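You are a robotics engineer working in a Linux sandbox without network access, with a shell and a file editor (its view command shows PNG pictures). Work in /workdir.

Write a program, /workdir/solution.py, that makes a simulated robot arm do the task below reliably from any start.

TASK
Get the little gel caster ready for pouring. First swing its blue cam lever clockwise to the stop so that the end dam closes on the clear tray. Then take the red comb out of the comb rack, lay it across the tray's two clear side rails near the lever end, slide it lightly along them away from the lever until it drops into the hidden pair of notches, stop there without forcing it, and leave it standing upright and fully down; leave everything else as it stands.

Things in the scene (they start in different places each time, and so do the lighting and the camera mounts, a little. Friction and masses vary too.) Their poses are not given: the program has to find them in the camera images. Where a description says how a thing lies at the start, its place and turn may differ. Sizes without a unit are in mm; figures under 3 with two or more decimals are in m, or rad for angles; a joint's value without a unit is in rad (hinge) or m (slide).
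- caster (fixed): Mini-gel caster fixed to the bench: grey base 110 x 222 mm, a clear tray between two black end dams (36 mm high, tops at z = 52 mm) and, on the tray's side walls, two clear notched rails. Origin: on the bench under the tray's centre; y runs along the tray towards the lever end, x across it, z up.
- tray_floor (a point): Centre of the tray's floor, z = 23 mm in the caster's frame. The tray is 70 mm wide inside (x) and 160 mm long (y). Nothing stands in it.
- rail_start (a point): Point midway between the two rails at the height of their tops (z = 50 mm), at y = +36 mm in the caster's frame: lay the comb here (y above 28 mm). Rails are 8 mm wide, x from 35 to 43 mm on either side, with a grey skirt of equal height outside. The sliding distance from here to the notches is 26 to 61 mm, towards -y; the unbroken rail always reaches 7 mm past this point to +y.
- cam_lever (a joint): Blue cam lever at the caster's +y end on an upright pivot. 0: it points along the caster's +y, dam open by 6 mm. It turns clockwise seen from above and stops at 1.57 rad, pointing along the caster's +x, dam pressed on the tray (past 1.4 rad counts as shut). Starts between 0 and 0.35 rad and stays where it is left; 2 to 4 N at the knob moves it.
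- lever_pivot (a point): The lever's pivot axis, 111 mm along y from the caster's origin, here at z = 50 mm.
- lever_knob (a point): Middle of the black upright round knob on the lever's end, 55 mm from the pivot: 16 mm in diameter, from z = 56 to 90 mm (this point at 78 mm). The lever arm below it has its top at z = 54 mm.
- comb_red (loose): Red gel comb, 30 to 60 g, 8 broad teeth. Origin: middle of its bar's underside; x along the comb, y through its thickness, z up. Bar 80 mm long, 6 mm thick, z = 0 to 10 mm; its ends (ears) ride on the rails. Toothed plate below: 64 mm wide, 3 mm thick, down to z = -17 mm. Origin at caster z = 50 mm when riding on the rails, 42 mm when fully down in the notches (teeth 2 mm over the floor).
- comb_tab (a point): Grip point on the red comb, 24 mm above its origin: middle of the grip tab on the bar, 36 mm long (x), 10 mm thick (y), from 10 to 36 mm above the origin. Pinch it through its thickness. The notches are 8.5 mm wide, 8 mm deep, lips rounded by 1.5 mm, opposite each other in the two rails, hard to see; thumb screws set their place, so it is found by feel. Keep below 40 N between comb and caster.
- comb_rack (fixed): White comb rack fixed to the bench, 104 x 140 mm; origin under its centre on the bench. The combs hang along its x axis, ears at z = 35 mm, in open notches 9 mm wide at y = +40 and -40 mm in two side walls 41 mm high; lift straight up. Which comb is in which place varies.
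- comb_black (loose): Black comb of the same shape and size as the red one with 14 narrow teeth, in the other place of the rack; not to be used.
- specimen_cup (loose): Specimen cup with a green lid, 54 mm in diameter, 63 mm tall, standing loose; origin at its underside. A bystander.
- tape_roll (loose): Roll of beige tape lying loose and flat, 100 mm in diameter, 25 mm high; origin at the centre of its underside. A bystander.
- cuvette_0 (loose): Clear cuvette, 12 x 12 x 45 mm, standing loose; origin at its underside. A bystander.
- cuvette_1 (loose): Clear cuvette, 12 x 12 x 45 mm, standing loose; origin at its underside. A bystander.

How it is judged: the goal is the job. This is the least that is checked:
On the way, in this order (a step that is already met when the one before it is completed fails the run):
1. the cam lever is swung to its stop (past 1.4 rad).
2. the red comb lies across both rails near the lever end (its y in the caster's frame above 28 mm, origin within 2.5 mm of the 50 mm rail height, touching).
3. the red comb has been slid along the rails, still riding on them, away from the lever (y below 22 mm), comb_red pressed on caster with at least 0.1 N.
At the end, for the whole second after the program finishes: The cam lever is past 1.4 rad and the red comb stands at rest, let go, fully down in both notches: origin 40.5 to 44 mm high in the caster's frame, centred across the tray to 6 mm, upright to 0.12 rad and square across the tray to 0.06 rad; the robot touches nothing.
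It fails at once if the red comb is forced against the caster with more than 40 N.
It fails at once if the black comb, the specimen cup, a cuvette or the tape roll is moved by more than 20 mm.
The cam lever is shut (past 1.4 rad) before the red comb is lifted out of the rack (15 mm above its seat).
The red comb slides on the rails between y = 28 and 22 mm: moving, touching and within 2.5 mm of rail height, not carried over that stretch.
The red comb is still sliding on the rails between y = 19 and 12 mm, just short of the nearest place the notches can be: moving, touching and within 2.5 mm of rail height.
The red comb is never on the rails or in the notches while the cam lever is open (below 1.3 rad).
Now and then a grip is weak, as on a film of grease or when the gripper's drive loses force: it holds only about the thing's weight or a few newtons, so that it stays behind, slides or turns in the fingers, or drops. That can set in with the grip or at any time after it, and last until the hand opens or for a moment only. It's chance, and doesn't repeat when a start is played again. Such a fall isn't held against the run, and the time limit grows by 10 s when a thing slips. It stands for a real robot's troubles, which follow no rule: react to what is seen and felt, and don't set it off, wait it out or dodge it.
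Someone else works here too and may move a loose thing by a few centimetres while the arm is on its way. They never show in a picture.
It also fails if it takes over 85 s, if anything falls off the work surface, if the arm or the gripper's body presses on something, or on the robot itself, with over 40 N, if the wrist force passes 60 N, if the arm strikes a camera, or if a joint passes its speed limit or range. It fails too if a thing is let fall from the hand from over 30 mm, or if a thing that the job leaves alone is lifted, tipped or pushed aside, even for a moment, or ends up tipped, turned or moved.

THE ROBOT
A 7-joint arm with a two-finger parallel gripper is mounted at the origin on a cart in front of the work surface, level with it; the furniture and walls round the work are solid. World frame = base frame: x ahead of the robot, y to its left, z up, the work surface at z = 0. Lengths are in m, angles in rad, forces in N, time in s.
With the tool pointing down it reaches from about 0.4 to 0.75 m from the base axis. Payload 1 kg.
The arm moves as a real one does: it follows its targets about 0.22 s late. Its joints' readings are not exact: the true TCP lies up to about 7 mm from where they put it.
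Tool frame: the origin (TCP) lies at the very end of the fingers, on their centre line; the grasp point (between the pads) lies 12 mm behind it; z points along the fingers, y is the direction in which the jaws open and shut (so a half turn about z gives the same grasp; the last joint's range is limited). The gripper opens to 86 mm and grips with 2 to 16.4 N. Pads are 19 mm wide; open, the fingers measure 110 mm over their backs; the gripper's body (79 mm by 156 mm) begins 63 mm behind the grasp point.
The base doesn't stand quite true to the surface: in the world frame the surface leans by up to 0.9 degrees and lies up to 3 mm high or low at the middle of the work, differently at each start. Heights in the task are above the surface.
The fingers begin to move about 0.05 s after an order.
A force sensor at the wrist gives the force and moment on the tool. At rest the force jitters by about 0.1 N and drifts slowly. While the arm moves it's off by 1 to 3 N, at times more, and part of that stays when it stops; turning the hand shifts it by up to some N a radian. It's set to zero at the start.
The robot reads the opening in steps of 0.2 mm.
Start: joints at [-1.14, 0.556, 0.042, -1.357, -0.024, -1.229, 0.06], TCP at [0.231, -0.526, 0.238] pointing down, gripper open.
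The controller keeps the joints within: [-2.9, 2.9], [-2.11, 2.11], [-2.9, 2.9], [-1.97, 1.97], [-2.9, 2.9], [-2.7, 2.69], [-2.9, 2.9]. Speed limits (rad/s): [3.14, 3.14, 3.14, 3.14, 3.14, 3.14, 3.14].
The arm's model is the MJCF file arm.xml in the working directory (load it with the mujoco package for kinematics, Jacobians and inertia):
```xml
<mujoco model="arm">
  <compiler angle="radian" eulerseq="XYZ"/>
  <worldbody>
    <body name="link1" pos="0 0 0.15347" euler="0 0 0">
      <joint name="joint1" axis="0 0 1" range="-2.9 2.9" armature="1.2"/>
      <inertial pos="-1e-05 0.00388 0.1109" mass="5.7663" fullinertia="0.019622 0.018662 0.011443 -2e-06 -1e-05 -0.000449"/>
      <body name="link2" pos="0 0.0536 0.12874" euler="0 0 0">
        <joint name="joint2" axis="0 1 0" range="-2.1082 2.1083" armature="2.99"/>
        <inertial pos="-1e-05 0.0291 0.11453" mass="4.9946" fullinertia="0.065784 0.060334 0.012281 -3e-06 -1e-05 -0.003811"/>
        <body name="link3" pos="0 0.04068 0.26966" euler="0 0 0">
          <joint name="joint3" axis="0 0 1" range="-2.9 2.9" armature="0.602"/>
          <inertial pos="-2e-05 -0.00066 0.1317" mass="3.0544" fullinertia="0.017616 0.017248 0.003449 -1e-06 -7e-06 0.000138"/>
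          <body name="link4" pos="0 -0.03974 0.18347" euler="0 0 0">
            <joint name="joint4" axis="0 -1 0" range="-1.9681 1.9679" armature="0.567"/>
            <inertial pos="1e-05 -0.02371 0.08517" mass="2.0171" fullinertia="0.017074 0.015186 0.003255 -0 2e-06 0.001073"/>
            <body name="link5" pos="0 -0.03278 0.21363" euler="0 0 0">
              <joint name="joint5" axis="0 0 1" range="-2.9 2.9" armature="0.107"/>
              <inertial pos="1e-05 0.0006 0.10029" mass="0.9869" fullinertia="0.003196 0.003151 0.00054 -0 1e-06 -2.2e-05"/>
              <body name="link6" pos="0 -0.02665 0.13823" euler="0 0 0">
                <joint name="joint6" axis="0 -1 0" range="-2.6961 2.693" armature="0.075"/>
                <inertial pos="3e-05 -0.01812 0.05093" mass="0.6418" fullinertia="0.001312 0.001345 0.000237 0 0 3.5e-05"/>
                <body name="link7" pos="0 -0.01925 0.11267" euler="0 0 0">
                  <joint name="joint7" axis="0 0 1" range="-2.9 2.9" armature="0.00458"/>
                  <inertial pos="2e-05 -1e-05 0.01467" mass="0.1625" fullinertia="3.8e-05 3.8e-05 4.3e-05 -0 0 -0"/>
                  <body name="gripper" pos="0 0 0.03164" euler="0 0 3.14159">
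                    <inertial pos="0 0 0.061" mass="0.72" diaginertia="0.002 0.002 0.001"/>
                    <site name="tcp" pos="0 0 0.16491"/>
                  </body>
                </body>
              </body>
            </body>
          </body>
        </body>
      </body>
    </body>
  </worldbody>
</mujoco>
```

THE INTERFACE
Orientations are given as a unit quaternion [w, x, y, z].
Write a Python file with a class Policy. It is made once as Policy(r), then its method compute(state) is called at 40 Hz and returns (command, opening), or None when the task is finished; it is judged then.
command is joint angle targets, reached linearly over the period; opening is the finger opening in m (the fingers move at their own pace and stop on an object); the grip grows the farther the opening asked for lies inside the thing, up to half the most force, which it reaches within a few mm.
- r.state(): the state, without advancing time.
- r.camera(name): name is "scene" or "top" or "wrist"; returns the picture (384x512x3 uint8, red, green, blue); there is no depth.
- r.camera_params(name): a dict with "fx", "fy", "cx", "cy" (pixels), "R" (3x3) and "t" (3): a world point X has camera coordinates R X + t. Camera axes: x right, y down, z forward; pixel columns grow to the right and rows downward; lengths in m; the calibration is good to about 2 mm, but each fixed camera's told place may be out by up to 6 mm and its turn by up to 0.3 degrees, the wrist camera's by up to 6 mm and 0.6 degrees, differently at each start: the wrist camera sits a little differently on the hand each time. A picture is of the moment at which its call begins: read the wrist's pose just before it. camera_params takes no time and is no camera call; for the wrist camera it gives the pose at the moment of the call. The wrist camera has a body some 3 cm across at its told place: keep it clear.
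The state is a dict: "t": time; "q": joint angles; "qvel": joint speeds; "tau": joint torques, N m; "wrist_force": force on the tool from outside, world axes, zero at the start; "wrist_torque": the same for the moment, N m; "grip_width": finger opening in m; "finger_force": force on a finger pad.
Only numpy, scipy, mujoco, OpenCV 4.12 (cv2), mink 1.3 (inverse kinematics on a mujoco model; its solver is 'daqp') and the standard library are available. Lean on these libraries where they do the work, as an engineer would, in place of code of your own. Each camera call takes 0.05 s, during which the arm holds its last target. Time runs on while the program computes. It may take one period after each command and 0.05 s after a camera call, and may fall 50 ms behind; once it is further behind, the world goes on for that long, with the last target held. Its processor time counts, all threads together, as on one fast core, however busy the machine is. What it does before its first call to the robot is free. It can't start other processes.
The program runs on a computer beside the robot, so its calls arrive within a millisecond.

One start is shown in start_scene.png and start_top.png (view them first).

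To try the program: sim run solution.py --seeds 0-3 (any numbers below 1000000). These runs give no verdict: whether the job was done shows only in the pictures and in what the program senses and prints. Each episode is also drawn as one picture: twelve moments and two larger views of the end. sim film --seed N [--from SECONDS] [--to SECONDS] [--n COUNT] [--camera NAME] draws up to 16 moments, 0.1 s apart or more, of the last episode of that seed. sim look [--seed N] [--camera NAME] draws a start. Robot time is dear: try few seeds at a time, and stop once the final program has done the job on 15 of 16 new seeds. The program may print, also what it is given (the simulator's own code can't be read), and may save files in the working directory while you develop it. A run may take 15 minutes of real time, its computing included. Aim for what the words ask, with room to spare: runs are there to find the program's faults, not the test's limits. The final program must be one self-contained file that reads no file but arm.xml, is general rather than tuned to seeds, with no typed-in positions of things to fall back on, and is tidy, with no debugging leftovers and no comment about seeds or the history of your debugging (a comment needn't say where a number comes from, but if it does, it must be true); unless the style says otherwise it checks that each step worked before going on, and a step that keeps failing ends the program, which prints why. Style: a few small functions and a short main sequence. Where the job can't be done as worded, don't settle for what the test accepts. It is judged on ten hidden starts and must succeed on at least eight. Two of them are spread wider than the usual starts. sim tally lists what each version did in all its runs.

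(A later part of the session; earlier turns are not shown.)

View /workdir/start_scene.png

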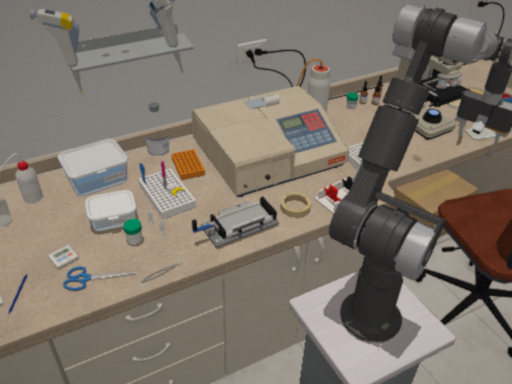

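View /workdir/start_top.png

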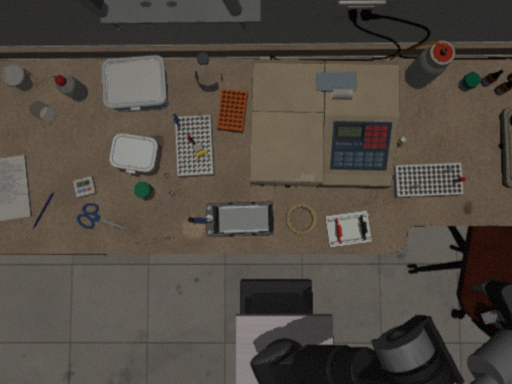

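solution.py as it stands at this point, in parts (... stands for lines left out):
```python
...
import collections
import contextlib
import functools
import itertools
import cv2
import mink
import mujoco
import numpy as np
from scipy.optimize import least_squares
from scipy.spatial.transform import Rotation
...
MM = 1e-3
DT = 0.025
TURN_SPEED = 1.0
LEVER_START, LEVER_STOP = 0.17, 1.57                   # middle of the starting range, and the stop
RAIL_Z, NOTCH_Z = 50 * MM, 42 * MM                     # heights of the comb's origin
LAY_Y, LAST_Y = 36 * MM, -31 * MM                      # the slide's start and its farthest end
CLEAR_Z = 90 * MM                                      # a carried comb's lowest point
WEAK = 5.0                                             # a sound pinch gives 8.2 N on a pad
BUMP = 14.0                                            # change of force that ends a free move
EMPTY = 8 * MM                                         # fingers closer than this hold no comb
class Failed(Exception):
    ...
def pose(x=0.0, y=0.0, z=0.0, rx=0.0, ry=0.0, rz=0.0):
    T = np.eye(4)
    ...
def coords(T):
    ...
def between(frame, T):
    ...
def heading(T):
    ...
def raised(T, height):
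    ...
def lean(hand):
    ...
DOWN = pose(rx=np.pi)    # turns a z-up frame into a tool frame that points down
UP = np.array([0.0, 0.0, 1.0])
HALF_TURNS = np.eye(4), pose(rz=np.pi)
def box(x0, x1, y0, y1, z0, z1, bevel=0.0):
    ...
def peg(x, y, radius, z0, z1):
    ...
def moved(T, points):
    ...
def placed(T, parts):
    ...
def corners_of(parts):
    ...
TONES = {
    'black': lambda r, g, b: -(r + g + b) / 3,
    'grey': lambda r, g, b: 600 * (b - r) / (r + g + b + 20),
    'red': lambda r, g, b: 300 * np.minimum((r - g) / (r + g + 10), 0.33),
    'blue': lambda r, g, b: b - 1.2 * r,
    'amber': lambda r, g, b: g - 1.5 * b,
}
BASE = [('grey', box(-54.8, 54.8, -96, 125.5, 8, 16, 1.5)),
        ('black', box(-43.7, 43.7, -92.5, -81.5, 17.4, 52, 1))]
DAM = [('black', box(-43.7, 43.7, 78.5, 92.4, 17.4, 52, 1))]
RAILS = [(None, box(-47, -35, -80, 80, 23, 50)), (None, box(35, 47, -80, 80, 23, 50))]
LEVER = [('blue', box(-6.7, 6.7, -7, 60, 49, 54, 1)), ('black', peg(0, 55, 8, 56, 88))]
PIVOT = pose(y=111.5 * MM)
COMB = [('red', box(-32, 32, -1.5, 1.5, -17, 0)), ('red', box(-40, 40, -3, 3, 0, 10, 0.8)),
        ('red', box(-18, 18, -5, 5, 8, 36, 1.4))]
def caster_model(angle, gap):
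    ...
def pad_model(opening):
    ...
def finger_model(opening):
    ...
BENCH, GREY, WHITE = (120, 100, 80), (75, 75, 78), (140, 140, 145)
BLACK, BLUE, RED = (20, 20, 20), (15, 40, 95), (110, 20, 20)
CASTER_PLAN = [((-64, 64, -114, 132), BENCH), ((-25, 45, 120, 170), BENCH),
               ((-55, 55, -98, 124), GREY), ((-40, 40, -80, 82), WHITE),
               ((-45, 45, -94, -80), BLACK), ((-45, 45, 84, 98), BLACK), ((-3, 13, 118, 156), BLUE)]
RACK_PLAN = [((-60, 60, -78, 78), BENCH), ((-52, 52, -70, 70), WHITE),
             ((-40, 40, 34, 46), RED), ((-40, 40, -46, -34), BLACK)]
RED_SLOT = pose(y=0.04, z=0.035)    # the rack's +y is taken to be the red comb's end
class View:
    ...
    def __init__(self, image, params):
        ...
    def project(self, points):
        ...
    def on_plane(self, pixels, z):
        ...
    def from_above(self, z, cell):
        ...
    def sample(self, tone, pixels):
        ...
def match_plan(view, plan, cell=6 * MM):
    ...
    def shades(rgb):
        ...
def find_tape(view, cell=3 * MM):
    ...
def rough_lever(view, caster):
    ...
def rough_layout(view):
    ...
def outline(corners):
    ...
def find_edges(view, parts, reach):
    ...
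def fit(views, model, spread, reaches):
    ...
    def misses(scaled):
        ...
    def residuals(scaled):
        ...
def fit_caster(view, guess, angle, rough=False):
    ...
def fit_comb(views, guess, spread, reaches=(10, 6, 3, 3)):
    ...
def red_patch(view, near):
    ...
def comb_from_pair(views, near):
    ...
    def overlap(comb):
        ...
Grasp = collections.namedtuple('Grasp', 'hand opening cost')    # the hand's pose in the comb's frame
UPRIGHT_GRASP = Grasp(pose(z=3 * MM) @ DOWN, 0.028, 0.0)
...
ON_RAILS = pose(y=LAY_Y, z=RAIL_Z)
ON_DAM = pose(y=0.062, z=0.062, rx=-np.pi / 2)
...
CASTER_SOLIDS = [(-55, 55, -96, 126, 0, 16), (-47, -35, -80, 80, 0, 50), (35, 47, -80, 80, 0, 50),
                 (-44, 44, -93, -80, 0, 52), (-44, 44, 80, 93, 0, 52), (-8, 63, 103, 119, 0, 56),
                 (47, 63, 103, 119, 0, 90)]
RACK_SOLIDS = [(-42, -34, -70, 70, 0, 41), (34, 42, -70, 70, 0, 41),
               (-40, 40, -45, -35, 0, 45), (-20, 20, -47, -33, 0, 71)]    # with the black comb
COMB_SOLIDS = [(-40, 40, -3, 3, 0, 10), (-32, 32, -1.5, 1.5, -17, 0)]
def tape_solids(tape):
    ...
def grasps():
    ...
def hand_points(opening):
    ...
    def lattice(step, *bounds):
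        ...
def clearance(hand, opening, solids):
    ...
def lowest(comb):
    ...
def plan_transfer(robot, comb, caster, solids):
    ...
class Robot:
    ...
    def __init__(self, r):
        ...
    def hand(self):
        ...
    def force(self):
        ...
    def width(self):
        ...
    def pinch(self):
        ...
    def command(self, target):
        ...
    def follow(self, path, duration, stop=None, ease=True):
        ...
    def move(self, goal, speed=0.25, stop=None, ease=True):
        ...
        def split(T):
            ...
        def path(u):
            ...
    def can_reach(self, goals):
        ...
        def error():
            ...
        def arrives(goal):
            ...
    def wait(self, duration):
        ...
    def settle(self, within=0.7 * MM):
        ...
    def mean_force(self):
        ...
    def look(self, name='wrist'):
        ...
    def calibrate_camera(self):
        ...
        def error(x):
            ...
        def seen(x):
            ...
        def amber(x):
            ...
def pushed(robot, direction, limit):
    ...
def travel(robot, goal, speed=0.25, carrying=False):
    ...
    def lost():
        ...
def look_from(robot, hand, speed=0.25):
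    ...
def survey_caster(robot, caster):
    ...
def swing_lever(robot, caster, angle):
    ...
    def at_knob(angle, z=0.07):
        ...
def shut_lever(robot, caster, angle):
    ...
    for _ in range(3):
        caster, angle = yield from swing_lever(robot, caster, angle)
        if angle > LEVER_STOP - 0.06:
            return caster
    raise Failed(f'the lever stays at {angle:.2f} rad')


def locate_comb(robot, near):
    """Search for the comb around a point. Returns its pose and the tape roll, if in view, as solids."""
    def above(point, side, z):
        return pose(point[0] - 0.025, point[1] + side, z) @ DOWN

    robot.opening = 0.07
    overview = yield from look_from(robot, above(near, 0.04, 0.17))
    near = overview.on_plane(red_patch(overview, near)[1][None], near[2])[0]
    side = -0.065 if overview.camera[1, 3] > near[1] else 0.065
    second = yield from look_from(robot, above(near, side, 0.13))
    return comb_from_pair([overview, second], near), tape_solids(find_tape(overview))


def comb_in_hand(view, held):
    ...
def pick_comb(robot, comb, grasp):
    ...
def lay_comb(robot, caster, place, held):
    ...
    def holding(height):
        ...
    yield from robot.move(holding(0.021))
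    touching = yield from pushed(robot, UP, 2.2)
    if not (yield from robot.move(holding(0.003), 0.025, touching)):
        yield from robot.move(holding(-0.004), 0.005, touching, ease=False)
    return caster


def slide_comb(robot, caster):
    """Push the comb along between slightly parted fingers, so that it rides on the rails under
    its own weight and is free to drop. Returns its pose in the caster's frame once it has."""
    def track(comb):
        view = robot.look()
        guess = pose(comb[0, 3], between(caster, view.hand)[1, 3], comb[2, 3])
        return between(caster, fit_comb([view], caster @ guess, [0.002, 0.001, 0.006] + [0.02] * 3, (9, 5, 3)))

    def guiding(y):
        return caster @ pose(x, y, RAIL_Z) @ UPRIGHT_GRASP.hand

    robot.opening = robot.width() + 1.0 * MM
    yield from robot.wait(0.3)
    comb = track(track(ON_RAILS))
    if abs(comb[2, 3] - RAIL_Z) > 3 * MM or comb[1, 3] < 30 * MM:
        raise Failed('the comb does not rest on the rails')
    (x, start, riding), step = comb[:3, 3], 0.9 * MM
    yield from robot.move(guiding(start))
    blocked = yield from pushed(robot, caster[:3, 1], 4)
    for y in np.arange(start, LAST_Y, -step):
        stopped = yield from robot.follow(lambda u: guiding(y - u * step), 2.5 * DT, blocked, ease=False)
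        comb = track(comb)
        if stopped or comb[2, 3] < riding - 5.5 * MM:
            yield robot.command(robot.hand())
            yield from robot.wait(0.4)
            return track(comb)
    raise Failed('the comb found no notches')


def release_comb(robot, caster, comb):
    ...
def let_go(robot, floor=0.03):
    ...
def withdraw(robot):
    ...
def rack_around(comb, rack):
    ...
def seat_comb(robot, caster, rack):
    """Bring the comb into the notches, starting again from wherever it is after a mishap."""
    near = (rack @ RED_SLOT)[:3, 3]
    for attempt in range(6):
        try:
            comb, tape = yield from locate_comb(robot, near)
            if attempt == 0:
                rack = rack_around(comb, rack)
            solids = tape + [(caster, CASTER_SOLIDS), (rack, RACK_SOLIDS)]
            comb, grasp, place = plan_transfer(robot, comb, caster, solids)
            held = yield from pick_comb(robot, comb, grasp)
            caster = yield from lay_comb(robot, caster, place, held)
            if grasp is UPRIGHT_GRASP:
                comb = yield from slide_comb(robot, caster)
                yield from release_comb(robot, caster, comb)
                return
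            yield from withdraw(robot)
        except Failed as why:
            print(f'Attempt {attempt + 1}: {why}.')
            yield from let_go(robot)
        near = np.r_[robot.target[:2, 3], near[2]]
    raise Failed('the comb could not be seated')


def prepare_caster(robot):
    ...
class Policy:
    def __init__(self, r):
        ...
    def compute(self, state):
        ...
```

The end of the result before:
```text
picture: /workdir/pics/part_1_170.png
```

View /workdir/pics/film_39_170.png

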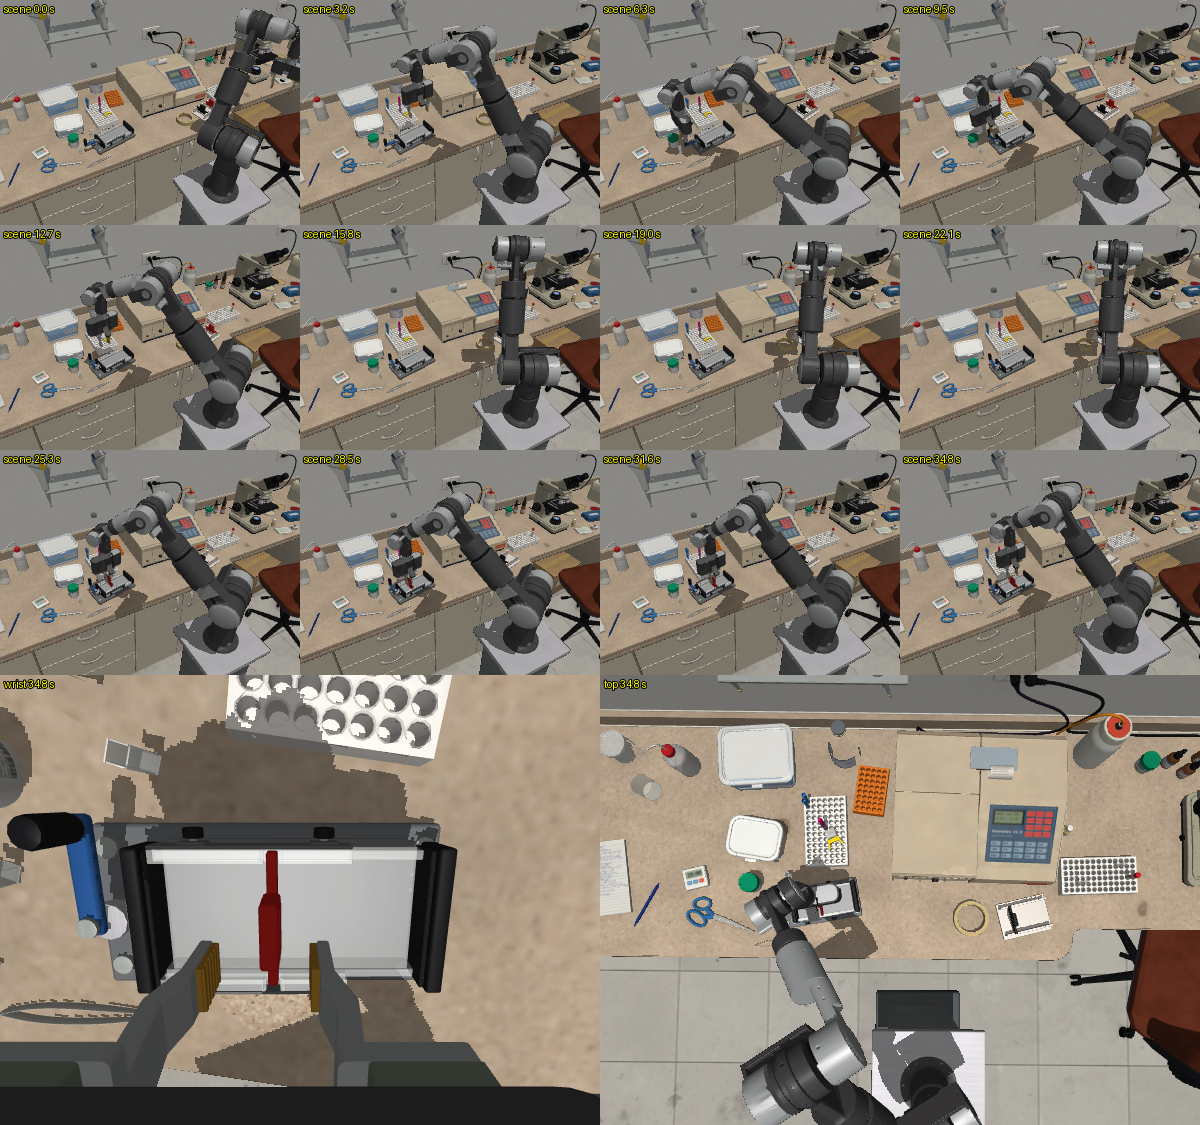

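```bash
cd /workdir; sed -n '/^def fit_caster/,/def hand(self)/p' solution.py; awk 'length>120' solution.py; wc -l solution.py; sim run solution.py --seeds 5000-5007 | grep -v -e drawn -e printed
```

```text
def fit_caster(view, guess, angle, rough=False):
    """The caster's pose and the lever's angle."""
    gap = 6 * MM * np.cos(angle)
    spread = [0.01, 0.01, 0.004, 0.008, 0.008, 0.06] if rough else [0.002] * 3 + [0.003] * 3
    x, match = fit([view], lambda x: placed(guess @ pose(*x[:6]), caster_model(angle + x[6], gap + x[7])),
                   spread + [0.2, 0.001], (18, 14, 10, 6, 3, 3) if rough else (10, 6, 3, 3))
    if match < 0.55:
        raise Failed(f'the caster was not recognised (match {match:.2f})')
    return guess @ pose(*x[:6]), angle + x[6]


def fit_comb(views, guess, spread, reaches=(10, 6, 3, 3)):
    """The comb's pose; spread is in the comb's own frame."""
    x, match = fit(views, lambda x: placed(guess @ pose(*x), COMB), spread, reaches)
    if match < 0.5:
        raise Failed(f'the red comb was not recognised (match {match:.2f})')
    return guess @ pose(*x)


def red_patch(view, near):
    """Mask and middle pixel of the comb-sized red patch closest to a point."""
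    r, g, b = cv2.split(cv2.blur(view.image, (2, 2)))
    red = (r > 1.6 * g) & (r > 1.6 * b) & (r > 30) & (g < 1.25 * b + 4)
    red = cv2.morphologyEx(red.astype(np.uint8), cv2.MORPH_CLOSE, np.ones((5, 5)))
    count, labels, stats, middles = cv2.connectedComponentsWithStats(red)
    areas = stats[:, cv2.CC_STAT_AREA] * ((view.camera[2, 3] - near[2]) / view.focal[0]) ** 2
    patches = [k for k in range(1, count) if 3e-4 < areas[k] < 6e-3]
    if not patches:
        raise Failed('the red comb is not to be seen')
    nearest = min(patches, key=lambda k: np.linalg.norm(middles[k] - view.project(near)))
    return labels == nearest, middles[nearest]


def comb_from_pair(views, near):
    """The comb's pose, however it lies, from two pictures: try many turns and refine the best."""
    def overlap(comb):
        score = 0
        for view, mask in zip(views, masks):
            drawn = np.zeros(mask.shape, np.uint8)
            for _, points in placed(comb, COMB):
                cv2.fillConvexPoly(drawn, cv2.convexHull(view.project(points).round().astype(np.int32)), 1)
            score += np.count_nonzero(drawn & mask) / np.count_nonzero(drawn | mask)
        return score / len(views)

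    masks, middles = zip(*[red_patch(view, near) for view in views])
    rays = [np.linalg.inv(view.camera)[:3] for view in views]
    centre = cv2.triangulatePoints(*rays, *[(m - v.centre) / v.focal for m, v in zip(middles, views)]).ravel()
    turns = itertools.product(np.radians(np.arange(0, 360, 15)), (-0.5, 0, 0.5), np.radians(np.arange(0, 151, 30)))
    guesses = [pose(*centre[:3] / centre[3], rz=yaw) @ pose(ry=pitch) @ pose(rx=tilt) @ pose(z=-0.011)
               for yaw, pitch, tilt in turns]
    refined = []
    for guess in sorted(guesses, key=overlap)[-8:]:
        with contextlib.suppress(Failed):
            refined.append(fit_comb(views, guess, [0.01] * 3 + [0.3] * 3, (12, 12, 8, 5, 3)))
    if max(map(overlap, refined), default=0) < 0.6:
        raise Failed('the red comb was not recognised')
    return max(refined, key=overlap)


# ---------------------------------------------------------------- choosing a grasp

Grasp = collections.namedtuple('Grasp', 'hand opening cost')    # the hand's pose in the comb's frame
UPRIGHT_GRASP = Grasp(pose(z=3 * MM) @ DOWN, 0.028, 0.0)

# Places for the comb in the caster's frame. A fallen comb that cannot be stood up in one go is
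# first rested flat with its tab on the dam, where a leaning hand has room to take it.
ON_RAILS = pose(y=LAY_Y, z=RAIL_Z)
ON_DAM = pose(y=0.062, z=0.062, rx=-np.pi / 2)

# Rough bounding boxes (x0, x1, y0, y1, z0, z1) in mm that the hand must keep out of.
CASTER_SOLIDS = [(-55, 55, -96, 126, 0, 16), (-47, -35, -80, 80, 0, 50), (35, 47, -80, 80, 0, 50),
                 (-44, 44, -93, -80, 0, 52), (-44, 44, 80, 93, 0, 52), (-8, 63, 103, 119, 0, 56),
                 (47, 63, 103, 119, 0, 90)]
RACK_SOLIDS = [(-42, -34, -70, 70, 0, 41), (34, 42, -70, 70, 0, 41),
               (-40, 40, -45, -35, 0, 45), (-20, 20, -47, -33, 0, 71)]    # with the black comb
COMB_SOLIDS = [(-40, 40, -3, 3, 0, 10), (-32, 32, -1.5, 1.5, -17, 0)]


def tape_solids(tape):
    if tape is None:
        return []
    return [(tape @ pose(rz=a), [(37, 51, -12, 12, 0, 25)]) for a in np.arange(14) * np.pi / 7]


def grasps():
    """Pinches of the tab through its thickness, and of the tab or the teeth from end to end."""
    yield UPRIGHT_GRASP
    for turn in HALF_TURNS:
        for angle in np.radians([-90, -60, -30, 0, 30, 60, 90]):
            yield Grasp(pose(z=0.023, ry=angle) @ pose(z=-0.008) @ turn @ DOWN, 0.02, 0.8)
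        for (z, opening), angle, depth in itertools.product(
                ((0.021, 0.047), (0.027, 0.047), (0.033, 0.047), (-0.013, 0.075)),
                np.radians(np.arange(-180, 180, 10)), (0, 3 * MM, 7 * MM)):
            hand = pose(z=z, rx=angle) @ pose(z=-depth, rz=np.pi / 2) @ turn @ DOWN
            yield Grasp(hand, opening, 1.2 - 60 * depth + 20 * abs(z - 0.024))


@functools.cache
def hand_points(opening):
    """Points that fill the fingers, the gripper's body and the camera, in the tool frame."""
    def lattice(step, *bounds):
        axes = [np.linspace(a, b, int(abs(b - a) / step) + 2) for a, b in np.reshape(bounds, (3, 2))]
        return np.array(list(itertools.product(*axes))) * MM

    half = opening / 2 / MM
    finger = np.vstack([lattice(8, -9.5, 9.5, half, half + 6, -26, 0),
                        lattice(10, -12, 12, half + 3, half + 14, -75, -32)])
    return np.vstack([finger, finger * [1, -1, 1], lattice(13, -40, 40, -78, 78, -87, -75),
                      lattice(30, -40, 40, -78, 78, -170, -110), lattice(18, 52, 88, -6, 30, -163, -127)])


def clearance(hand, opening, solids):
    """Least distance from the hand to the solids, given as (frame, boxes in mm)."""
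    least = np.inf
    for frame, boxes in solids:
        points = moved(between(frame, hand), hand_points(opening))[:, None]
        low, high = np.array(boxes)[:, ::2] * MM, np.array(boxes)[:, 1::2] * MM
        least = min(least, np.maximum(low - points, points - high).max(2).min())
    return least


def lowest(comb):
    return moved(comb, corners_of(COMB))[:, 2].min()


def plan_transfer(robot, comb, caster, solids):
    """The most natural free and reachable way to take the comb. Returns the grasp and the place."""
    floor = (pose(z=lowest(comb)), [(-2000, 2000, -2000, 2000, -100, -1)])
    options = []
    for comb, grasp in itertools.product([comb @ turn for turn in HALF_TURNS], grasps()):
        take = comb @ grasp.hand
        if lean(take) > 0.8:
            continue
        room = clearance(take, grasp.opening, solids + [floor, (comb, COMB_SOLIDS)])
        for place, detour in (ON_RAILS, 0), (ON_DAM, 3):
            put = caster @ place @ grasp.hand
            camera_above = put[2, 0] > -0.3
            if room > 1.5 * MM and lean(put) < 1.25 and camera_above and \
                    clearance(put, grasp.opening, [(caster, CASTER_SOLIDS)]) > 1.5 * MM:
                turning = abs(heading(take)) + abs(heading(put) - heading(take))
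                cost = grasp.cost + detour + lean(take) + 0.5 * lean(put) + 0.15 * turning
                options.append((cost - 80 * min(room, 6 * MM), comb, grasp, place))
    for _, comb, grasp, place in sorted(options, key=lambda option: option[0])[:20]:
        take, put = comb @ grasp.hand, caster @ place @ grasp.hand
        if robot.can_reach([raised(take, 0.09), take, raised(take, 0.09), raised(put, 0.03), put, robot.target]):
            return comb, grasp, place
    raise Failed('the comb lies where it cannot be gripped')


# ---------------------------------------------------------------- the robot

class Robot:
    """Cartesian moves, forces and pictures."""

    def __init__(self, r):
        self.model = mujoco.MjModel.from_xml_path('arm.xml')
        self.sensed, self.ordered = mink.Configuration(self.model), mink.Configuration(self.model)
        self.reach = mink.FrameTask('tcp', 'site', position_cost=1.0, orientation_cost=0.5)
        self.posture = mink.PostureTask(self.model, cost=[1e-4, 1e-4, 4e-3, 1e-4, 4e-3, 1e-4, 1e-4])
        self.limits = [mink.ConfigurationLimit(self.model, min_distance_from_limits=0.02),
                       mink.VelocityLimit(self.model, {f'joint{k}': 1.1 for k in range(1, 8)})]
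        self.r = r
        self.ordered.update(r.state()['q'])
        self.posture.set_target_from_configuration(self.ordered)
        self.target, self.opening = self.hand(), 0.085
        self.mount_error = np.eye(4)    # the wrist camera's true pose from its told one, in the tool frame

    def hand(self):
827 solution.py
seed 5000: ran (35.85 s, 1.25 s of it while the program computed)
  peaks (forces smoothed over 0.04 s; joint_speed as a share of its limit): {'wrist_N': 6.99, 'joint_speed': 0.42}
    Done: the lever is shut and the comb stands in its notches.
seed 5001: ran (34.89 s, 1.39 s of it while the program computed)
  peaks (forces smoothed over 0.04 s; joint_speed as a share of its limit): {'wrist_N': 7.13, 'joint_speed': 0.6}
    Done: the lever is shut and the comb stands in its notches.
seed 5002: ran (36.58 s, 1.11 s of it while the program computed)
  peaks (forces smoothed over 0.04 s; joint_speed as a share of its limit): {'wrist_N': 6.11, 'joint_speed': 0.43}
    Done: the lever is shut and the comb stands in its notches.
seed 5003: ran (34.08 s, 1.21 s of it while the program computed)
  peaks (forces smoothed over 0.04 s; joint_speed as a share of its limit): {'wrist_N': 7.36, 'joint_speed': 0.62}
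    Done: the lever is shut and the comb stands in its notches.
seed 5004: ran (35.55 s, 1.2 s of it while the program computed)
  peaks (forces smoothed over 0.04 s; joint_speed as a share of its limit): {'wrist_N': 6.76, 'joint_speed': 0.66}
    Done: the lever is shut and the comb stands in its notches.
seed 5005: ran (35.38 s, 0.93 s of it while the program computed)
  peaks (forces smoothed over 0.04 s; joint_speed as a share of its limit): {'wrist_N': 6.31, 'joint_speed': 0.51}
    Done: the lever is shut and the comb stands in its notches.
seed 5006: ran (34.56 s, 1.38 s of it while the program computed)
  peaks (forces smoothed over 0.04 s; joint_speed as a share of its limit): {'wrist_N': 6.99, 'joint_speed': 0.44}
    Done: the lever is shut and the comb stands in its notches.
seed 5007: ran (37.54 s, 1.19 s of it while the program computed)
  peaks (forces smoothed over 0.04 s; joint_speed as a share of its limit): {'wrist_N': 7.96, 'joint_speed': 0.54}
    Done: the lever is shut and the comb stands in its notches.
8 run
```

```bash
cd /workdir; sim run solution.py --seeds 5008-5015 | grep -v -e drawn -e printed; python - <<'E'
import glob,cv2,numpy as np,re
fs=[sorted(glob.glob(f'pics/film_*_{s}.png'))[-1] for s in range(5000,5016)]
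ims=[cv2.resize(cv2.imread(f)[675:,:600],(500,375),interpolation=cv2.INTER_AREA) for f in fs]
cv2.imwrite('m.png',np.vstack([np.hstack(ims[i:i+4]) for i in range(0,16,4)]))
# start against end, top camera
import pickle
R=[]
for f in sorted(glob.glob('d/run_*')):
    F,L,E=pickle.load(open(f,'rb'))
    if len(F)>5:
        im=F[5]['im'].astype(float);r,g,b=cv2.split(im);m=(r>2*g)&(r>60);R.append(np.median(g[m]/(1.25*b[m]+4)) if m.sum()>100 else 0)
print(np.round(R,2))
E
```

View /workdir/m.png

```text
seed 5008: ran (34.73 s, 1.32 s of it while the program computed)
  peaks (forces smoothed over 0.04 s; joint_speed as a share of its limit): {'wrist_N': 7.78, 'joint_speed': 0.48}
    Done: the lever is shut and the comb stands in its notches.
seed 5009: ran (35.71 s, 1.36 s of it while the program computed)
  peaks (forces smoothed over 0.04 s; joint_speed as a share of its limit): {'wrist_N': 7.9, 'joint_speed': 0.59}
    Done: the lever is shut and the comb stands in its notches.
seed 5010: ran (34.23 s, 1.32 s of it while the program computed)
  peaks (forces smoothed over 0.04 s; joint_speed as a share of its limit): {'wrist_N': 7.46, 'joint_speed': 0.58}
    Done: the lever is shut and the comb stands in its notches.
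seed 5011: ran (35.06 s, 1.38 s of it while the program computed)
  peaks (forces smoothed over 0.04 s; joint_speed as a share of its limit): {'wrist_N': 7.74, 'joint_speed': 0.47}
    Done: the lever is shut and the comb stands in its notches.
seed 5012: ran (36.58 s, 1.26 s of it while the program computed)
  peaks (forces smoothed over 0.04 s; joint_speed as a share of its limit): {'wrist_N': 7.39, 'joint_speed': 0.67}
    Done: the lever is shut and the comb stands in its notches.
seed 5013: ran (36.58 s, 0.92 s of it while the program computed)
  peaks (forces smoothed over 0.04 s; joint_speed as a share of its limit): {'wrist_N': 7.52, 'joint_speed': 0.52}
    Done: the lever is shut and the comb stands in its notches.
seed 5014: ran (32.82 s, 1.38 s of it while the program computed)
  peaks (forces smoothed over 0.04 s; joint_speed as a share of its limit): {'wrist_N': 7.4, 'joint_speed': 0.69}
    Done: the lever is shut and the comb stands in its notches.
seed 5015: ran (40.78 s, 2.21 s of it while the program computed)
  peaks (forces smoothed over 0.04 s; joint_speed as a share of its limit): {'wrist_N': 7.4, 'joint_speed': 0.51}
    Attempt 1: the grip was weak.
    Done: the lever is shut and the comb stands in its notches.
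8 run
[0.94 0.79 0.79 0.75 0.75 0.83 0.8  0.88 0.74 0.75 0.79 0.94 0.96 0.7
 0.82 0.97 0.7  0.74 0.77 0.96 0.8  0.91 0.96]
```

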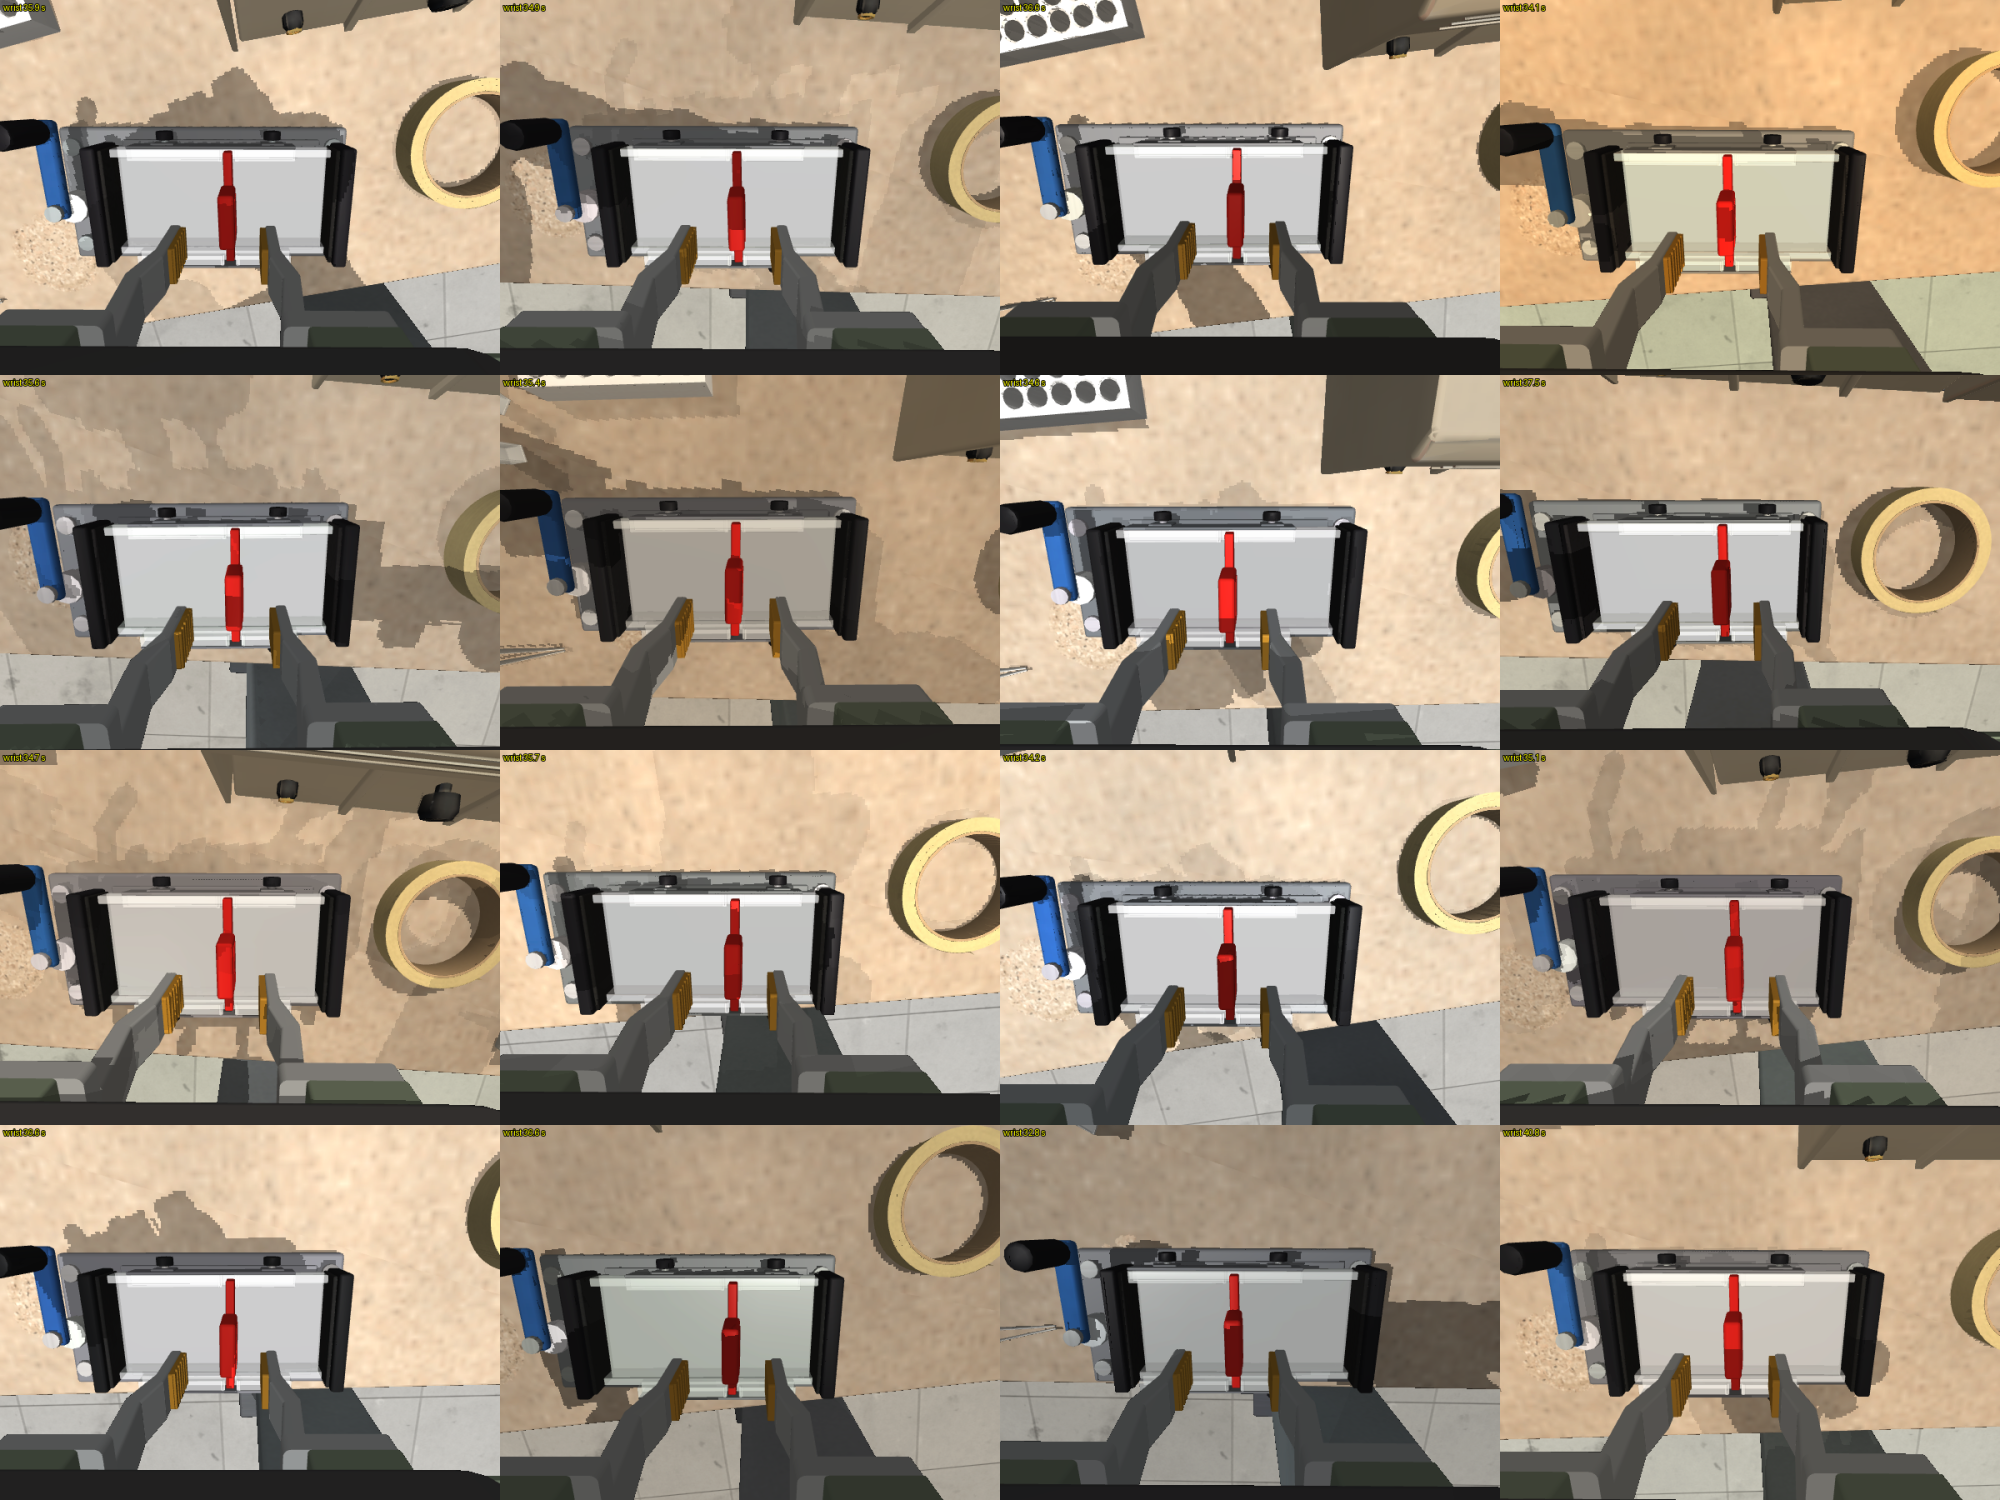

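```bash
cd /workdir; cat > t8.py <<'E'
import pickle,glob,numpy as np,solution as S,show,cv2,collections
tints={'same':(1,1,1),'warm':(1.06,1,.86),'cool':(.9,1,1.12),'dim':(.55,.55,.55),'bright':(1.4,1.4,1.4)}
def tinted(v,k): v.image=np.clip(v.image*np.float32(k),0,255);v.tones={};return v
M=S.corners_of(S.COMB)
def T_of(parts):
    P=S.corners_of(parts);R=S.Rotation.align_vectors(P-P.mean(0),M-M.mean(0))[0].as_matrix();T=np.eye(4);T[:3,:3]=R;T[:3,3]=P.mean(0)-R@M.mean(0);return T
runs=[pickle.load(open(f,'rb')) for f in sorted(glob.glob('d/run_1[67]*'))];runs=[r for r in runs if len(r[0])>20]
cam=pickle.load(open('d/p1.pkl','rb'))[0][0]['cam'];tops=sorted(glob.glob('tops/*'))[::3];ref={}
for name,k in tints.items():
    area=[];cm=[];ce=[];lv=[];bad=0;pm=[];hm=[]
    for F,L,E in runs:
        loc=[e for e in E if e[0]=='locate_comb'][0];f=[f for f in F if f['t']<=loc[2]][-1];T=loc[3][0];v=tinted(show.view(f),k)
        d=np.zeros((384,512),'u1')
        for _,p in S.placed(T,S.COMB): cv2.fillConvexPoly(d,cv2.convexHull(v.project(p).round().astype('i4')),1)
        try: m=S.red_patch(v,T[:3,3])[0];area.append((d&m).sum()/(d|m).sum())
        except S.Failed: area.append(0)
        C,a=E[1][3];f=[f for f in F if f['t']<=E[1][2]][-1];v=tinted(show.view(f),k)
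        lv.append(S.rough_lever(v,C)[1]);x,m=S.fit([v],lambda x:S.placed(C@S.pose(*x),S.caster_model(a,0)),[.002]*3+[.003]*3,(10,6,3,3));cm.append(m);ce.append(abs(x[:3]).max()*1e3)
        v=tinted(show.view(F[0]),k);v.hiders=[];pm.append(S.fit([v],lambda x:S.placed(S.pose(*x),F[0]['parts']),[.002]*3,(10,5,3))[1])
        f=F[-10];v=tinted(show.view(f),k);hm.append(S.fit([v],lambda x:S.placed(S.pose(*x),f['parts']),[.002]*3,(9,5,3))[1])
    for t in tops:
        c,r=S.rough_layout(tinted(S.View(cv2.imread(t)[...,::-1],cam),k));o=np.r_[(c@S.PIVOT)[:2,3],(r@S.RED_SLOT)[:2,3]];bad+=abs(o-ref.setdefault(t,o)).max()>.02
    print(name,'red IoU',np.sort(area)[:4].round(2),'caster match %.2f err %.1f lever %.2f pad %.2f slide %.2f'%(min(cm),max(ce),min(lv),min(pm),min(hm)),'top bad',bad,len(tops))
E
python t8.py; cp solution.py v2.py; sed -i 's/(g < 1.25 \* b + 4)/(g - b < 0.27 * (r - b))/' solution.py; echo; python t8.py; python t5.py | grep -e comb -e plan | cut -c1-100
```

```text
same red IoU [0.91 0.91 0.91 0.91] caster match 0.87 err 0.1 lever 1.57 pad 0.99 slide 0.55 top bad 0 24
warm red IoU [0.91 0.91 0.92 0.92] caster match 0.86 err 0.1 lever 1.57 pad 0.99 slide 0.57 top bad 0 24
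cool red IoU [0.88 0.88 0.89 0.89] caster match 0.88 err 0.1 lever 1.57 pad 0.99 slide 0.55 top bad 0 24
dim red IoU [0.74 0.8  0.81 0.91] caster match 0.86 err 0.1 lever 1.57 pad 0.99 slide 0.56 top bad 0 24
bright red IoU [0.91 0.91 0.91 0.91] caster match 0.87 err 0.1 lever 1.57 pad 1.00 slide 0.57 top bad 0 24

same red IoU [0.91 0.91 0.91 0.91] caster match 0.87 err 0.1 lever 1.57 pad 0.99 slide 0.55 top bad 0 24
warm red IoU [0.91 0.92 0.92 0.92] caster match 0.86 err 0.1 lever 1.57 pad 0.99 slide 0.57 top bad 0 24
cool red IoU [0.88 0.88 0.89 0.89] caster match 0.88 err 0.1 lever 1.57 pad 0.99 slide 0.55 top bad 0 24
dim red IoU [0.74 0.8  0.81 0.91] caster match 0.86 err 0.1 lever 1.57 pad 0.99 slide 0.56 top bad 0 24
bright red IoU [0.91 0.91 0.91 0.91] caster match 0.87 err 0.1 lever 1.57 pad 1.00 slide 0.57 top bad 0 24
 comb [429.81 -60.35   1.64] z [-0.02  0.99  0.13] x [-1.   -0.02  0.01] low -0.0022104074802412918 
 plan 0.047 1.26 0.3937265513490584 1.5956374068692685 1.0471975511965976 False 0.9983923435211182
 comb [ 459.81 -265.33   13.08] z [-0.97  0.08  0.21] x [-0.07 -0.99  0.09] low 0.005000915423378461
 plan 0.047 1.08 0.23574171670217348 -0.08694277254146952 0.0 True 0.7134974002838135
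 comb [450.43  66.86  22.76] z [ 0.35  0.89 -0.28] x [-0.92  0.27 -0.3 ] low 0.0035007544662196514 0
 plan 0.075 1.52 0.33031562649839064 1.250100106094246 0.17453292519943317 True 0.6470191478729248
 comb [532.22  52.91   6.97] z [0.24 0.96 0.16] x [-0.97  0.25 -0.01] low 0.0024656368964208588 0.31
 plan 0.047 1.26 0.3594176838939615 1.3168508746738745 1.0471975511965976 False 0.7206087112426758
 comb [ 427.98 -178.92   42.49] z [-0.01 -0.    1.  ] x [ 0.99 -0.12  0.01] low 0.025027150995968004
 plan 0.047 0.84 0.01474658894988583 1.4516899996947985 0.0 False 0.7736685276031494
 comb [417.37 -80.78   7.57] z [0.75 0.64 0.14] x [-0.65  0.76  0.  ] low 0.0036839147744108284 0.28
 plan 0.047 1.26 0.5572186139378403 0.708680242151114 0.8726646259971648 False 0.8951358795166016
 comb [ 457.6  -286.17   37.53] z [ 0.63 -0.03  0.78] x [-0.69  0.44  0.57] low 0.005641189082305896
 plan 0.047 1.2 0.6232763845626508 1.0842925210901542 0.17453292519943317 False 0.5457773208618164
```

```bash
cd /workdir; cp v2.py solution.py; python - <<'E'
import pickle,glob,numpy as np
for f in sorted(glob.glob('d/run_1[67]*')):
    F,L,E=pickle.load(open(f,'rb'));s=[e for e in E if e[0]=='slide_comb']
    print(f[-11:-4],round(min(x['m'] for x in F if s[-1][1]<x['t']<=s[-1][2]),2) if s else 'no slide',end='; ')
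E
mkdir -p st; for s in $(seq 5000 5015); do p=$(sim look --seed $s --camera top | sed 's/picture: //'); mv $p st/$s.png; done
python - <<'E'
import glob,cv2,numpy as np
ims=[]
for s in range(5000,5016):
    e=cv2.resize(cv2.imread(sorted(glob.glob(f'pics/film_*_{s}.png'))[-1])[675:,600:],(512,384),interpolation=cv2.INTER_AREA);a=(255*(cv2.imread(f'st/{s}.png')/255)**.6).astype('u1')
    ims.append(cv2.resize(np.vstack([a[150:260,100:420],e[150:260,100:420],0*e[:6,100:420]]),None,fx=1.55,fy=1.55))
cv2.imwrite('m.png',np.vstack([np.hstack(ims[i:i+4]) for i in range(0,16,4)]))
E
sim tally solution.py | tail -8
```

View /workdir/m.png

```text
1616870 0.92; 1627547 0.91; 1628907 no slide; 1643076 0.92; 1653209 no slide; 1663770 0.85; 1673457 0.93; 1694327 0.89; 1709017 0.92; 1720373 0.91; 1732163 0.9; 1774017 0.9; 1779428 0.94; 1783923 0.87; version 13, dev_24.py: 1 runs, on seeds 24; peak wrist force 13 N, highest fall 67 mm, largest shift of a thing to be left alone 8 mm
version 14, dev_25.py: 1 runs, on seeds 25; peak wrist force 16 N, highest fall 12 mm, largest shift of a thing to be left alone 0 mm
version 15, dev_10.py: 1 runs, on seeds 10; peak wrist force 6 N, highest fall 42 mm, largest shift of a thing to be left alone 8 mm
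version 16, dev_26.py: 1 runs, on seeds 26; peak wrist force 9 N, highest fall 14 mm, largest shift of a thing to be left alone 0 mm
version 17, dev_27.py: 1 runs, on seeds 27; peak wrist force 7 N, highest fall 50 mm, largest shift of a thing to be left alone 0 mm
version 18, dev_28.py: 1 runs, on seeds 28; peak wrist force 7 N, highest fall 48 mm, largest shift of a thing to be left alone 1 mm
version 19, dev.py: 3 runs, on seeds 126,141,170; peak wrist force 7 N, highest fall 1 mm, largest shift of a thing to be left alone 0 mm
version 20, solution.py as it stands: 16 runs, on seeds 5000-5015; peak wrist force 8 N, highest fall 1 mm, largest shift of a thing to be left alone 0 mm
```

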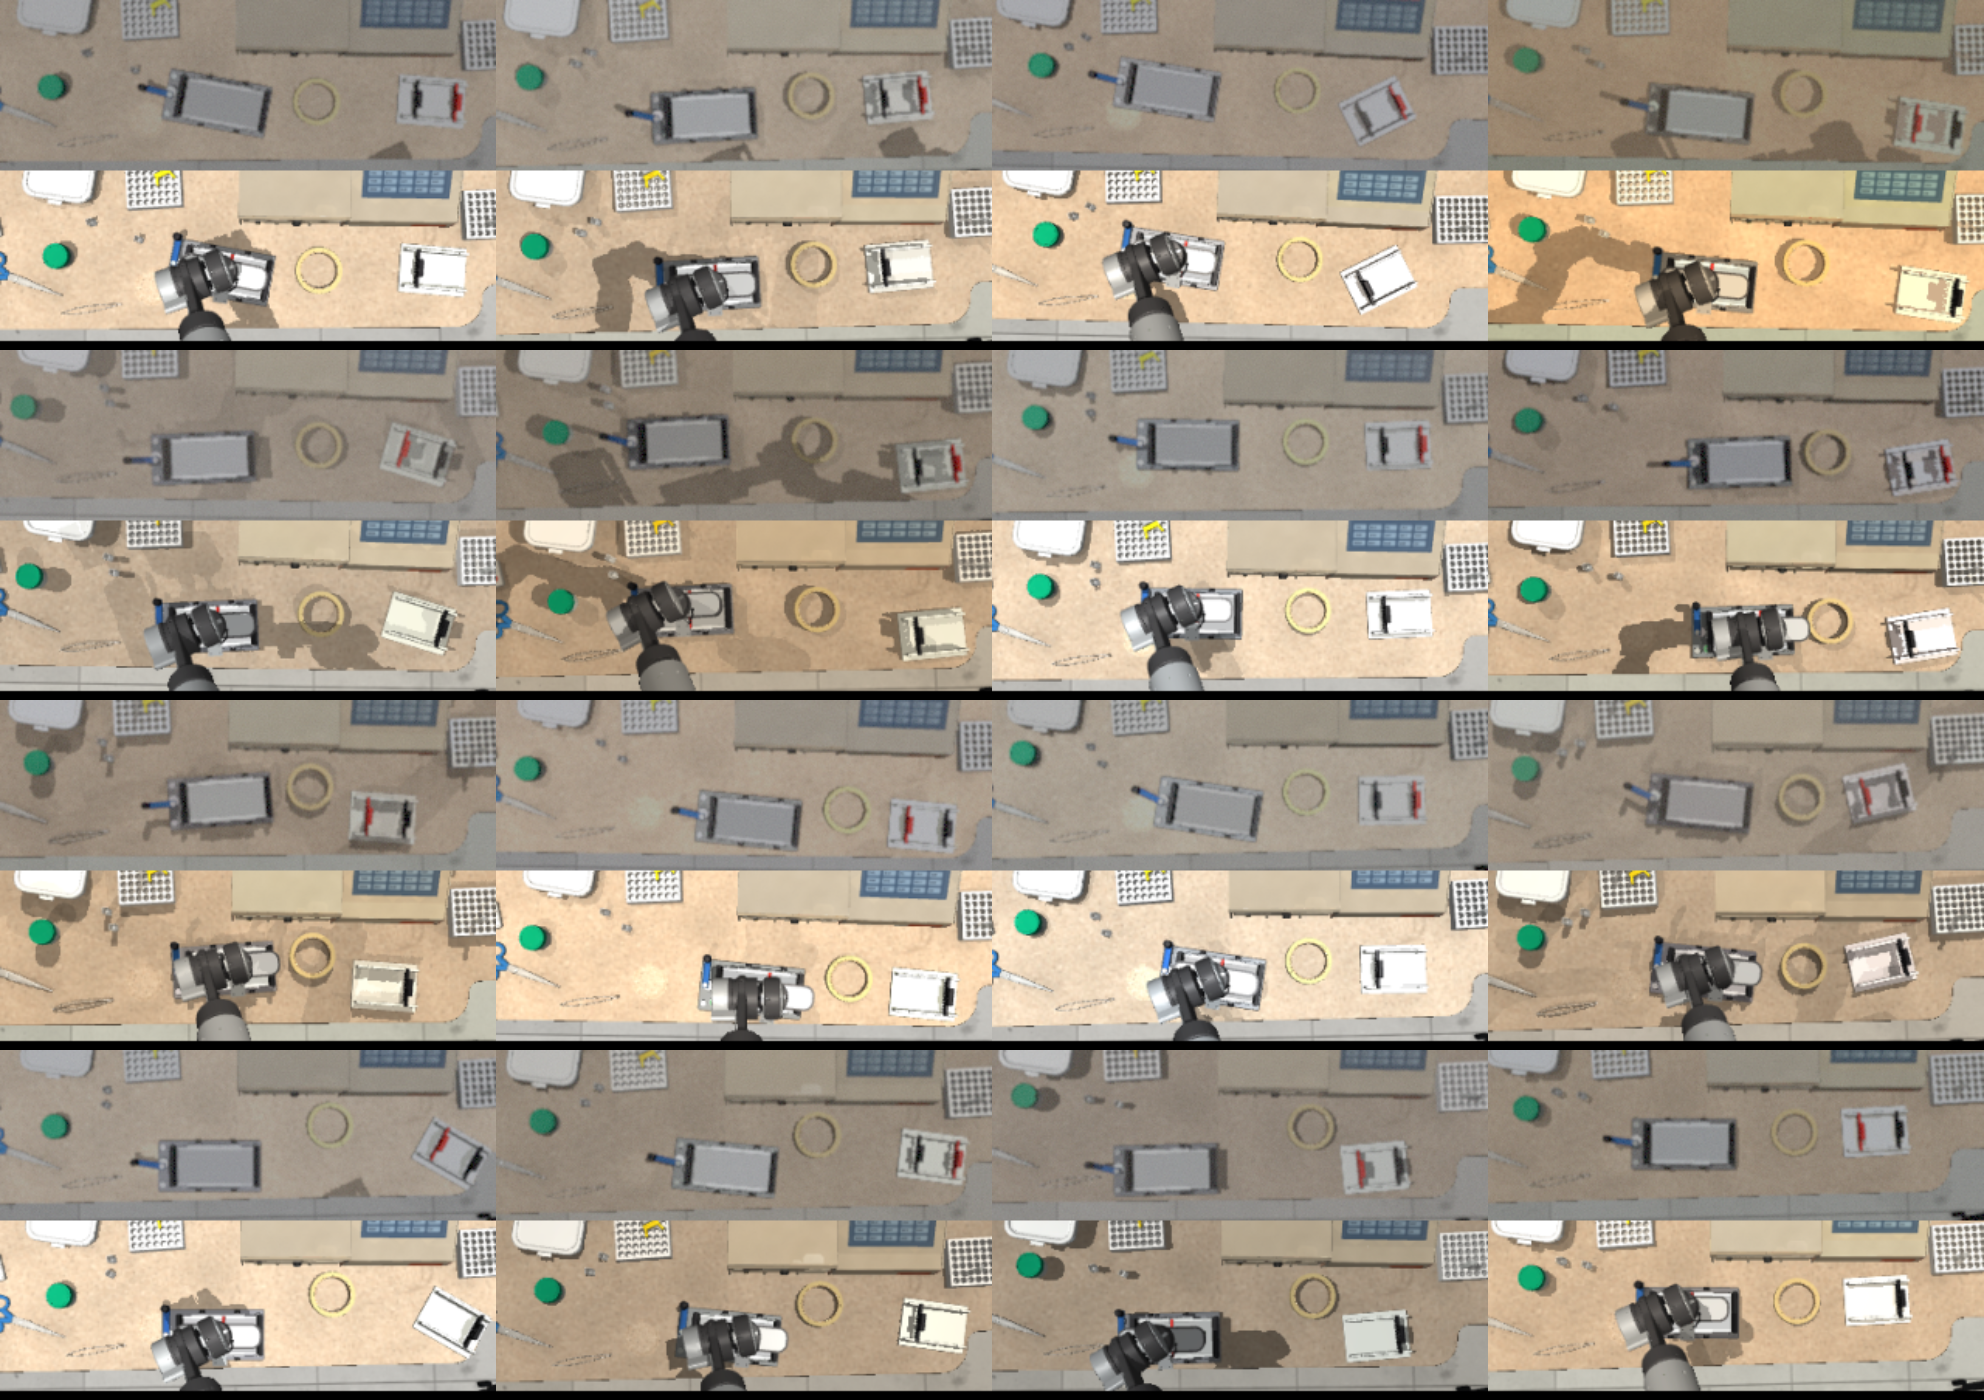

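```bash
cd /workdir; sim tally; mkdir -p dev; for f in *.py *.txt m.png m2.png d tops st; do [ $f = solution.py ] || mv $f dev/; done; rm -rf __pycache__; ls; cmp solution.py dev/v2.py && echo same
```

```text
versions 1-8: 26 runs
version 9, dev2.py: 1 runs, on seeds 11; peak wrist force 7 N, highest fall 59 mm, largest shift of a thing to be left alone 0 mm
version 10, dev2.py: 1 runs, on seeds 12; peak wrist force 1 N, highest fall 0 mm, largest shift of a thing to be left alone 0 mm
version 11, dev_12.py: 1 runs, on seeds 12; peak wrist force 11 N, highest fall 10 mm, largest shift of a thing to be left alone 0 mm
version 12, dev_10.py: 1 runs, on seeds 10; peak wrist force 6 N, highest fall 28 mm, largest shift of a thing to be left alone 9 mm
version 13, dev_24.py: 1 runs, on seeds 24; peak wrist force 13 N, highest fall 67 mm, largest shift of a thing to be left alone 8 mm
version 14, dev_25.py: 1 runs, on seeds 25; peak wrist force 16 N, highest fall 12 mm, largest shift of a thing to be left alone 0 mm
version 15, dev_10.py: 1 runs, on seeds 10; peak wrist force 6 N, highest fall 42 mm, largest shift of a thing to be left alone 8 mm
version 16, dev_26.py: 1 runs, on seeds 26; peak wrist force 9 N, highest fall 14 mm, largest shift of a thing to be left alone 0 mm
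version 17, dev_27.py: 1 runs, on seeds 27; peak wrist force 7 N, highest fall 50 mm, largest shift of a thing to be left alone 0 mm
version 18, dev_28.py: 1 runs, on seeds 28; peak wrist force 7 N, highest fall 48 mm, largest shift of a thing to be left alone 1 mm
version 19, dev.py: 3 runs, on seeds 126,141,170; peak wrist force 7 N, highest fall 1 mm, largest shift of a thing to be left alone 0 mm
version 20, solution.py as it stands: 16 runs, on seeds 5000-5015; peak wrist force 8 N, highest fall 1 mm, largest shift of a thing to be left alone 0 mm
arm.xml
dev
pics
solution.py
start_scene.png
start_top.png
same
```

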